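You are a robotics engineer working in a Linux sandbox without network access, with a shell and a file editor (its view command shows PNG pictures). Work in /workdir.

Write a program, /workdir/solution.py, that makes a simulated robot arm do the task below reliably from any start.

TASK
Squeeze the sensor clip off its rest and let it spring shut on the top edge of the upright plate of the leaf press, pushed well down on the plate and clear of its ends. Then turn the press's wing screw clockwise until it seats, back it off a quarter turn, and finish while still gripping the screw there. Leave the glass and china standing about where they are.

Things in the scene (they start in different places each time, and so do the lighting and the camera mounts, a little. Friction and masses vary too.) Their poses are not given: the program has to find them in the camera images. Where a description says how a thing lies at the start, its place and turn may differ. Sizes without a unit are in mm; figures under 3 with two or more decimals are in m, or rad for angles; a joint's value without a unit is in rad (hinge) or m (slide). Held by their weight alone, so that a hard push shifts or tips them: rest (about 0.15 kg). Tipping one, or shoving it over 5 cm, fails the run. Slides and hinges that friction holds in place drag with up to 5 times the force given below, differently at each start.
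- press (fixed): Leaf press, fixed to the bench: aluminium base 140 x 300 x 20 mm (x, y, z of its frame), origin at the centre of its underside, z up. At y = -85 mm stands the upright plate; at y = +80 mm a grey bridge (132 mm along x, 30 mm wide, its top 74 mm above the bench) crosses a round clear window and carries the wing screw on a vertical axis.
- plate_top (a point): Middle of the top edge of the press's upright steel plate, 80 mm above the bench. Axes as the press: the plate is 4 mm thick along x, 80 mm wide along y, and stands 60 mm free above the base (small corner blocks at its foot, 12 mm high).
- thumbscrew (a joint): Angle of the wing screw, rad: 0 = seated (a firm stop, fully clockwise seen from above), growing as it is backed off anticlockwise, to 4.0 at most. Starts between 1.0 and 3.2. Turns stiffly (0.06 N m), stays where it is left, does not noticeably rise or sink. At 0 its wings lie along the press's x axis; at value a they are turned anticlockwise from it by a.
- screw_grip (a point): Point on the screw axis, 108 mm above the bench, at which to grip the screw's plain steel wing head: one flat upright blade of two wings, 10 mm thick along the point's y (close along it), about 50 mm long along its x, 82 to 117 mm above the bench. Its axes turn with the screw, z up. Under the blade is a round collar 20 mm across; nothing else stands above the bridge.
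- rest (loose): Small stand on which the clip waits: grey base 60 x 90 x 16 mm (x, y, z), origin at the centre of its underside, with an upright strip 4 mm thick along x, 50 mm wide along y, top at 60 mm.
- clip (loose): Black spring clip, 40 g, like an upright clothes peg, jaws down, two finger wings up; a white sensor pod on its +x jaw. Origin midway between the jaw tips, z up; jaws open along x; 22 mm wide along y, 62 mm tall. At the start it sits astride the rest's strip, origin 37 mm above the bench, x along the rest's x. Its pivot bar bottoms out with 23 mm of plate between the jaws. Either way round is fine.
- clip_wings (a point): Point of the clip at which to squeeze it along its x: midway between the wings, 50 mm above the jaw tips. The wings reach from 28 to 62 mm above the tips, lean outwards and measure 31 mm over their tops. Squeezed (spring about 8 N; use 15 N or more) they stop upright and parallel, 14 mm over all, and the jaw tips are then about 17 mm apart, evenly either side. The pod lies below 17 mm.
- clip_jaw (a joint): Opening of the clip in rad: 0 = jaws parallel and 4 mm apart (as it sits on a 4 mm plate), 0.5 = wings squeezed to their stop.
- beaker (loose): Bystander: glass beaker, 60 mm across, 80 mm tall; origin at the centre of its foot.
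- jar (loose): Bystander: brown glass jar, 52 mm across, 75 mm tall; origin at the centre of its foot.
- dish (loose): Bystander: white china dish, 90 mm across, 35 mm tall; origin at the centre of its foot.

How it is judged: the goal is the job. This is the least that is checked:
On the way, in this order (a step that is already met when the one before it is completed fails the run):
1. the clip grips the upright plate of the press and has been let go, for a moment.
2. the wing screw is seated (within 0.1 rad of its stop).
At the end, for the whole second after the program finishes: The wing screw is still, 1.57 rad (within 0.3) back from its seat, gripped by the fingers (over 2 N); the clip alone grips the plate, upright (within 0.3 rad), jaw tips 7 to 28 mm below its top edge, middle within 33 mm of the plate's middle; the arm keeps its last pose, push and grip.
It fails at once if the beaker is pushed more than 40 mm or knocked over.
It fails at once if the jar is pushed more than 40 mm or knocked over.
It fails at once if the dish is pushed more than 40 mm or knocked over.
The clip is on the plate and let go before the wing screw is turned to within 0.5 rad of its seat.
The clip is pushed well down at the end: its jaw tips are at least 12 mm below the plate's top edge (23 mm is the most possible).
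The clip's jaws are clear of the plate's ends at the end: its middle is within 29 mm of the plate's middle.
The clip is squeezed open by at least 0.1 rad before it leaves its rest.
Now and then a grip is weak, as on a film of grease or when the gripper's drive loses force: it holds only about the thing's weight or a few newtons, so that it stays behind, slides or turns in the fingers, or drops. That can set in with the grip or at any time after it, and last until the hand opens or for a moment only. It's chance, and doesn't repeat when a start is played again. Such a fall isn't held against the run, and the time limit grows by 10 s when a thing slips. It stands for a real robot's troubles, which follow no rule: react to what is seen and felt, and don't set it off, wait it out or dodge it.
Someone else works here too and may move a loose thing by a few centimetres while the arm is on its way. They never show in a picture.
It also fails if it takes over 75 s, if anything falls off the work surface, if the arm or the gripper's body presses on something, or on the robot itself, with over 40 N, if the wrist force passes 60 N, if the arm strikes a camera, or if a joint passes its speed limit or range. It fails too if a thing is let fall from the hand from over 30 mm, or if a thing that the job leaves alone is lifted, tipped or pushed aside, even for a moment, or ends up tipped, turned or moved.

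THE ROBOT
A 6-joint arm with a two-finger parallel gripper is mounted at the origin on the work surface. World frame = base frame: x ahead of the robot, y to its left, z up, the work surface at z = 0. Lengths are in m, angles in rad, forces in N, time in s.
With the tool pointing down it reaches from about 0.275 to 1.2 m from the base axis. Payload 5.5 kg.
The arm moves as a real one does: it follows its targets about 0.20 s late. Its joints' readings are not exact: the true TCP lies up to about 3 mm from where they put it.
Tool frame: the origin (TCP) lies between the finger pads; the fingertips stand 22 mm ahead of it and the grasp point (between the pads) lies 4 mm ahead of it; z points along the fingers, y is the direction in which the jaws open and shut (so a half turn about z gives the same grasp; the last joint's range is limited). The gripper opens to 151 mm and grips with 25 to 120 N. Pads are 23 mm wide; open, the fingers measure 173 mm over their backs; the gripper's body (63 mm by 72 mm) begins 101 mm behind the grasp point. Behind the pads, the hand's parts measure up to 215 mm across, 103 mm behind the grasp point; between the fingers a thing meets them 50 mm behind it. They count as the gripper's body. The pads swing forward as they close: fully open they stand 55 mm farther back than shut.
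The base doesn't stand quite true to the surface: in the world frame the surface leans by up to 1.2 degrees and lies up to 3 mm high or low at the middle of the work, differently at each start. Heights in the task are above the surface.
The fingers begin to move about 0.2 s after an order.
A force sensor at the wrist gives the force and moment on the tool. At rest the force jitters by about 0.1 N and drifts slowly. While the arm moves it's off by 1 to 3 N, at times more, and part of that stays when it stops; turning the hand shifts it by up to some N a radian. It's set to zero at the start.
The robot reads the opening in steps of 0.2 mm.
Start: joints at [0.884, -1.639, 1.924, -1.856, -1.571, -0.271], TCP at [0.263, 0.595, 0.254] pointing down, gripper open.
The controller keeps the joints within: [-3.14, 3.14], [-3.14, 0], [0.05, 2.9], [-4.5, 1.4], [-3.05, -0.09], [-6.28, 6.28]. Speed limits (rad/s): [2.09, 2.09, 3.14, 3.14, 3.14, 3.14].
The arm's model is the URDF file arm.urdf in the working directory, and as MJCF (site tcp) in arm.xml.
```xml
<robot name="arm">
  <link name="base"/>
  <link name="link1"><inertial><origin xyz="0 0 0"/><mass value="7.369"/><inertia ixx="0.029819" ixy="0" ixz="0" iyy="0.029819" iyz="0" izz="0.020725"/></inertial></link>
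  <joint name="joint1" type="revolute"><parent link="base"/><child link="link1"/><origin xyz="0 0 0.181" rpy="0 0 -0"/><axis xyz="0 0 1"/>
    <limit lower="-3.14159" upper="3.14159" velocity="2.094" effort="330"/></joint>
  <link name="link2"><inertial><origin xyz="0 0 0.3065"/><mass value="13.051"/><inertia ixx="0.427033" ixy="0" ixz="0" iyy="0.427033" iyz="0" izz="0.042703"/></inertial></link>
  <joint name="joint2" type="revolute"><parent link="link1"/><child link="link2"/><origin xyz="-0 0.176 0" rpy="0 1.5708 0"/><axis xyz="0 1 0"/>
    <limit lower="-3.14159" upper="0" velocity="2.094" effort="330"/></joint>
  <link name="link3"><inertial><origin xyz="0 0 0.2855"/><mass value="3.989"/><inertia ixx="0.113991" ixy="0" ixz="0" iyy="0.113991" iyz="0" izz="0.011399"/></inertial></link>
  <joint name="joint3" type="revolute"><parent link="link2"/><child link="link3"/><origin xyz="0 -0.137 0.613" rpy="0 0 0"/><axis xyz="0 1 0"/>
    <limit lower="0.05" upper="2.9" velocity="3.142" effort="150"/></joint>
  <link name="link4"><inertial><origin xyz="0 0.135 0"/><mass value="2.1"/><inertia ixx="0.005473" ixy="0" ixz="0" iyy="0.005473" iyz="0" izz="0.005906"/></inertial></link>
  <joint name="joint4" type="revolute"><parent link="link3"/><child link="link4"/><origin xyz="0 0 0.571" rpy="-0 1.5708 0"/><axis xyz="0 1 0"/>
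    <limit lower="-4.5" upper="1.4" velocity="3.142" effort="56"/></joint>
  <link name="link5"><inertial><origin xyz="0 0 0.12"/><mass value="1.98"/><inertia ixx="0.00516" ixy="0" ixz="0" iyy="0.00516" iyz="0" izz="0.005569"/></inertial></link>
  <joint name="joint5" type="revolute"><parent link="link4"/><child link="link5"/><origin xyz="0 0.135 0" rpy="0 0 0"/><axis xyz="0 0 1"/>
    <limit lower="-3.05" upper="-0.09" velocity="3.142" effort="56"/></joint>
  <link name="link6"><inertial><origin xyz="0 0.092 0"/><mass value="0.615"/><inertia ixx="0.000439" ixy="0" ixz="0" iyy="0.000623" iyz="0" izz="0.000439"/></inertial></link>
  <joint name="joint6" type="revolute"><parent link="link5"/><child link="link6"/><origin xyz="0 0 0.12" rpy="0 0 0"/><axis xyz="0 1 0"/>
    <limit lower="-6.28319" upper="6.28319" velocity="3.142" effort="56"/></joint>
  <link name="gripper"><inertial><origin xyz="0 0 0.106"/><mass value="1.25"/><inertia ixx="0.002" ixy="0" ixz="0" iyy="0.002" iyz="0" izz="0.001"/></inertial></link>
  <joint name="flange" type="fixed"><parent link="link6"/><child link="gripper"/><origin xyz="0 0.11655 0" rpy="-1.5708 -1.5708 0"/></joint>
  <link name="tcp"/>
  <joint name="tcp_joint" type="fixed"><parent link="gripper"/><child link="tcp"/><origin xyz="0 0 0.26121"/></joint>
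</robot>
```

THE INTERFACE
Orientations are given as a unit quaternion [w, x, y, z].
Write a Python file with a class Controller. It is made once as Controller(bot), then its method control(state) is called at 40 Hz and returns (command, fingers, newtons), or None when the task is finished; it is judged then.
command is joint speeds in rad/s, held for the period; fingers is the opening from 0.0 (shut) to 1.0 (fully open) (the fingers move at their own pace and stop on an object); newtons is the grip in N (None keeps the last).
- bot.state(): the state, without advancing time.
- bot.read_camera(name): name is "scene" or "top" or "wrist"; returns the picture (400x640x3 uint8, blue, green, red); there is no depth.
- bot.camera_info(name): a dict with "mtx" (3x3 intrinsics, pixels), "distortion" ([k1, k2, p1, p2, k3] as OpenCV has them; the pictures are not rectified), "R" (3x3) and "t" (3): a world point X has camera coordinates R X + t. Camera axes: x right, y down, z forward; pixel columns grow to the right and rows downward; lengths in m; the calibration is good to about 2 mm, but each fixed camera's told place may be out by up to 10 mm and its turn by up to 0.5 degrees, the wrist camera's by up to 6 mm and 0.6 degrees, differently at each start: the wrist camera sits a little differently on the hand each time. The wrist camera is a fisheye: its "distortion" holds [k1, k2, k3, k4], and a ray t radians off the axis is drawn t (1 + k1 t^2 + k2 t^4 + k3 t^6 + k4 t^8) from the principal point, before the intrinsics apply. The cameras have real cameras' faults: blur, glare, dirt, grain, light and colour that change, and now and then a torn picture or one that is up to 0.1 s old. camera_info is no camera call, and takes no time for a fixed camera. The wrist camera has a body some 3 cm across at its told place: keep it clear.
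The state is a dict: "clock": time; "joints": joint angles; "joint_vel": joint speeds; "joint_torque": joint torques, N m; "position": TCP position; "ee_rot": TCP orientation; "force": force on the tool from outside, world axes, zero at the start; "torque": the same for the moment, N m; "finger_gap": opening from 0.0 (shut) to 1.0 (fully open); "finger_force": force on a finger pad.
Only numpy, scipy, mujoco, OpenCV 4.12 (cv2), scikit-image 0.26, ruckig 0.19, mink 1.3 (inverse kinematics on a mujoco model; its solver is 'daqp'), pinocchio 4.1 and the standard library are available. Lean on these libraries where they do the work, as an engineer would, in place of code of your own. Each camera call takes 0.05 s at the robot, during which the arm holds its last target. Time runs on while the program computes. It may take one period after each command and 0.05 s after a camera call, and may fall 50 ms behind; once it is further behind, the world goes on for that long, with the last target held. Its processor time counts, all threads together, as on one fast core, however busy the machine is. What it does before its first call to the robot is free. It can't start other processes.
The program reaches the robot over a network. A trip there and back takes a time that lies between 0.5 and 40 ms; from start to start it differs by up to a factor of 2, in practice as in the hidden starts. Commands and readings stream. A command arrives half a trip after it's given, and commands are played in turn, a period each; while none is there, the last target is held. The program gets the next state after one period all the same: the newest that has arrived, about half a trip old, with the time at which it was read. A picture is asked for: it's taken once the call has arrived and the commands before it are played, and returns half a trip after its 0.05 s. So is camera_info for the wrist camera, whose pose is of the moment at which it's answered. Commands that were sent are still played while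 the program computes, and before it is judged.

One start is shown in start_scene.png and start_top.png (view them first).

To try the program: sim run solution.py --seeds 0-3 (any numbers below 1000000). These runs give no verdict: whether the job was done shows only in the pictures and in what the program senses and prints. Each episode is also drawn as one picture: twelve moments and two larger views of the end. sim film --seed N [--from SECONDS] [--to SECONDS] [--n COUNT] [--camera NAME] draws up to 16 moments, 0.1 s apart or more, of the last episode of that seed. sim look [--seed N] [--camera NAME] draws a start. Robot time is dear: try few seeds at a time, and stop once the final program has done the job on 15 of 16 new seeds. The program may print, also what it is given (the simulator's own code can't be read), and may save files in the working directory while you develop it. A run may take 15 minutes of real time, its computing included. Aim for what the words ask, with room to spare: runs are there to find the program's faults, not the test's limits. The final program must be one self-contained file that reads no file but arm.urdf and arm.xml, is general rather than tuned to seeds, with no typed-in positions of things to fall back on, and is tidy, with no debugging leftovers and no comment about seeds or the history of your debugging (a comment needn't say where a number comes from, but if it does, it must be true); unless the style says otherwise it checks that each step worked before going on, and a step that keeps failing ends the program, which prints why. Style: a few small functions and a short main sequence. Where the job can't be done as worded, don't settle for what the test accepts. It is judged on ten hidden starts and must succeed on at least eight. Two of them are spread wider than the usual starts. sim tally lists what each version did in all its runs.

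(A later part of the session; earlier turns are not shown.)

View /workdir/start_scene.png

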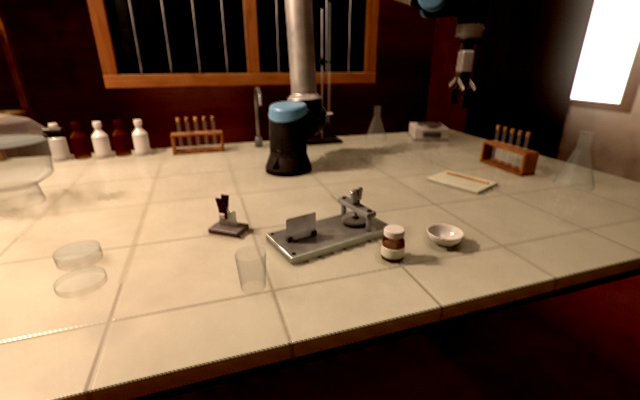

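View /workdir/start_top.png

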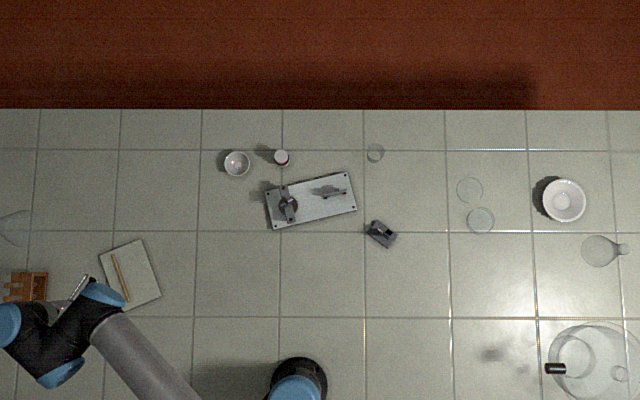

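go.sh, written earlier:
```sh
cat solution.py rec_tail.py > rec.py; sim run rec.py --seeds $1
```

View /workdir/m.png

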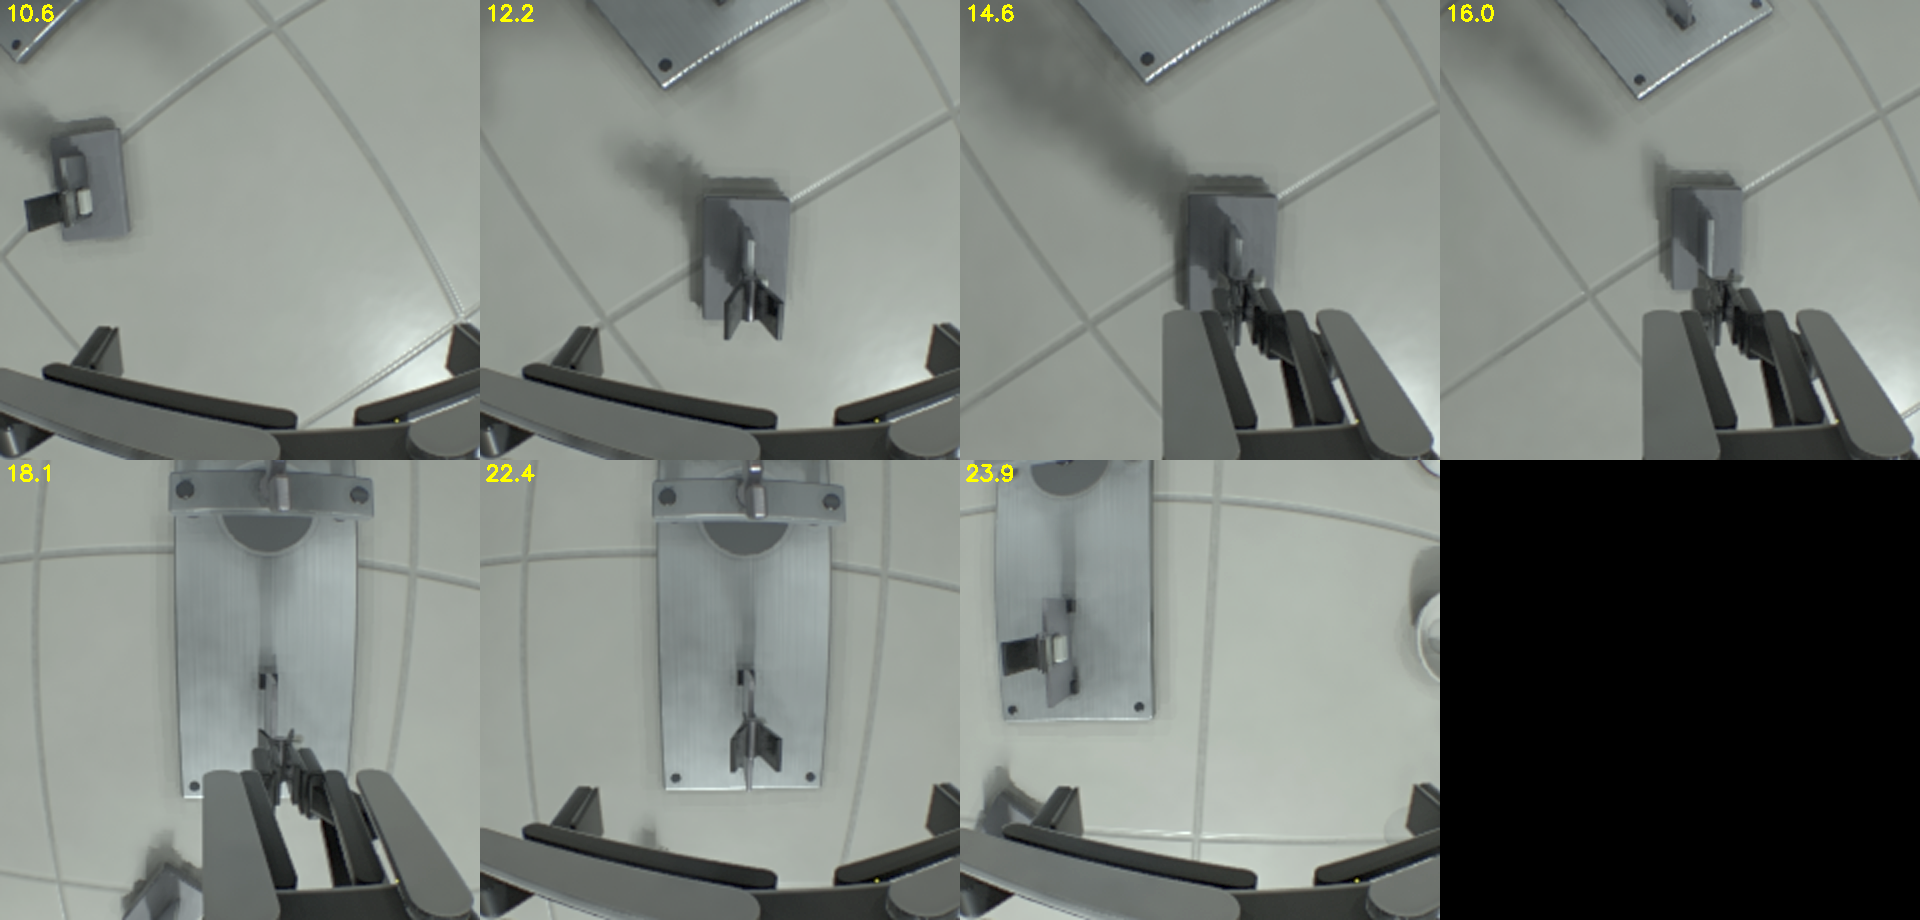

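```bash
cd /workdir; sh go.sh 4-9
```

```text
seed 4: ran (38.34 s, 1.62 s of it while the program computed)
  peaks (forces smoothed over 0.04 s; joint_speed as a share of its limit): {'wrist_N': 16.68, 'joint_speed': 0.63}
  printed:
    [8.5] press [0.591  0.1509 0.0003] [-0.0081  0.0131 -0.2935] [-0.0004 -0.0011  0.005 ] [-0.0014 -0.0006 -0.0091] 0.1309 [np.int64(6), np.int64(6), np.int64(6)]
    [8.5] wing 2.4784 0.1497
    [11.9] first [ 0.4934 -0.3542  0.0419] 2.6075 0.4784 0.4171
    [13.4] second [ 0.4917 -0.3541  0.0418] 2.5800 0.4114 0.3936 [-0.0025  0.0103  0.037 ]
    [15.5] gap 0.0120 29.5962 [-1.6208  1.977  15.8229]
    [21.9] seat True [ 0.0001 -0.      0.0028] 21.9333
    [29.0] screw gap 0.0082 [-5.7356 -2.2723  9.2758] 29.0333
    [34.1] seated True -0.0115 34.1333
    log d/r_22340632.pkl
seed 5: ran (39.36 s, 1.12 s of it while the program computed)
  peaks (forces smoothed over 0.04 s; joint_speed as a share of its limit): {'wrist_N': 18.49, 'joint_speed': 0.69}
  printed:
    [8.4] press [ 0.6222  0.0339 -0.0014] [ 0.0162  0.0021 -0.1521] [ 0.0011 -0.0036  0.002 ] [ 0.0003  0.0006 -0.0004] 0.1012 [np.int64(6), np.int64(6), np.int64(6)]
    [8.4] wing 2.9671 0.2008
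    [11.1] first [ 0.5854 -0.1819  0.032 ] 0.8950 0.3515 0.1914
    [13.2] second [ 0.5687 -0.1909  0.0323] 2.4225 0.3531 0.5141 [-0.001  -0.0082  0.037 ]
    [16.2] gap 0.0122 29.7056 [-2.6974  1.6887 17.8315]
    [22.2] seat True [ 0.     -0.      0.0021] 22.2333
    [29.5] screw gap 0.0082 [-4.752  -1.7563  7.6809] 29.4917
    [35.1] seated True -0.0044 35.1417
    log d/r_22340376.pkl
seed 6: ran (36.33 s, 1.39 s of it while the program computed)
  peaks (forces smoothed over 0.04 s; joint_speed as a share of its limit): {'wrist_N': 17.82, 'joint_speed': 0.63}
  printed:
    [8.3] press [0.513  0.12   0.0026] [ 0.0002  0.0124 -0.0885] [ 0.0012  0.0026 -0.0034] [-0.0011 -0.0011 -0.0063] 0.1112 [np.int64(6), np.int64(6), np.int64(5)]
    [8.3] wing 1.3963 0.1253
    [11.3] first [ 0.5463 -0.2603  0.0388] 2.7425 0.3011 0.2013
    [12.9] second [ 0.551  -0.2614  0.0388] 2.7425 0.3991 0.3295 [-0.0005  0.0098  0.037 ]
    [15.0] gap 0.0120 29.7493 [-2.0716  1.4145 17.1446]
    [21.2] seat True [0.     0.     0.0027] 21.2167
    [28.3] screw gap 0.0081 [ 0.5044 -1.4495  4.3107] 28.3167
    [32.1] seated True -0.0174 32.1167
    log d/r_22340358.pkl
seed 7: ran (35.12 s, 1.43 s of it while the program computed)
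  peaks (forces smoothed over 0.04 s; joint_speed as a share of its limit): {'wrist_N': 13.32, 'joint_speed': 0.64}
  printed:
    [8.6] press [0.5838 0.0161 0.0008] [ 0.0143 -0.007  -0.1913] [-0.003   0.0006  0.0001] [-0.0058  0.0035 -0.0073] 0.1181 [np.int64(6), np.int64(6), np.int64(6)]
    [8.6] wing 2.3736 0.1312
    [11.1] first [ 0.5167 -0.2726  0.0337] 1.7925 0.3749 0.1979
    [13.1] second [ 0.5243 -0.2566  0.0333] 0.2425 0.4086 0.4042 [ 0.0005 -0.004   0.037 ]
    [16.1] gap 0.0120 29.8566 [ 0.3049 -0.3434 10.6383]
    [22.3] seat True [ 0.     -0.      0.0016] 22.2917
    [29.4] screw gap 0.0082 [-5.1264 -0.3279  8.4252] 29.3917
    [33.5] stopped: a pose is out of the arm's reach
    log d/r_22340004.pkl
seed 8: ran (36.53 s, 1.04 s of it while the program computed)
  peaks (forces smoothed over 0.04 s; joint_speed as a share of its limit): {'wrist_N': 13.19, 'joint_speed': 0.66}
  printed:
    [8.3] press [ 0.5455  0.0315 -0.0021] [-0.0018  0.0076  0.2013] [-0.0029  0.0028 -0.0003] [-0.0014  0.0041  0.0025] 0.0950 [np.int64(6), np.int64(6), np.int64(5)]
    [8.3] wing 1.7802 0.1374
    [11.1] first [ 0.5314 -0.26    0.0357] 2.8975 0.2862 0.4220
    [12.7] second [ 0.53   -0.2609  0.0358] 2.9225 0.3755 0.4460 [-0.0035  0.014   0.037 ]
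    [14.7] gap 0.0120 29.6820 [-0.4556  0.3962 12.4976]
    [20.9] seat True [-0.     -0.      0.0015] 20.8750
    [27.9] screw gap 0.0082 [-2.7697  1.0104  7.2021] 27.9417
    [32.3] seated True -0.0263 32.3167
    log d/r_22343445.pkl
seed 9: ran (39.09 s, 1.07 s of it while the program computed)
  peaks (forces smoothed over 0.04 s; joint_speed as a share of its limit): {'wrist_N': 18.16, 'joint_speed': 0.77}
  printed:
    [8.1] press [ 0.463   0.1322 -0.0014] [-0.0068  0.0157  0.1934] [ 0.0018  0.002  -0.0009] [ 0.0054  0.0018 -0.0043] 0.1113 [np.int64(6), np.int64(6), np.int64(6)]
    [8.1] wing 3.1765 0.1647
    [11.1] first [ 0.5374 -0.1505  0.0364] 2.5525 0.3115 0.0849
    [12.7] second [ 0.554  -0.1562  0.0368] 0.1175 0.3813 0.4972 [-0.0043 -0.0132  0.037 ]
    [15.3] gap 0.0120 29.6346 [-3.2819  0.2689 16.8852]
    [21.5] seat True [ 0.     -0.      0.0021] 21.5083
    [28.9] screw gap 0.0082 [-4.4287 -3.4775  8.4691] 28.8500
    [34.9] seated True 3.1283 34.8750
    log d/r_22343898.pkl
seed 4 drawn, picture: /workdir/pics/film_10_4.png
seed 5 drawn, picture: /workdir/pics/film_10_5.png
seed 6 drawn, picture: /workdir/pics/film_10_6.png
seed 7 drawn, picture: /workdir/pics/film_10_7.png
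seed 8 drawn, picture: /workdir/pics/film_10_8.png
seed 9 drawn, picture: /workdir/pics/film_10_9.png
6 run
```

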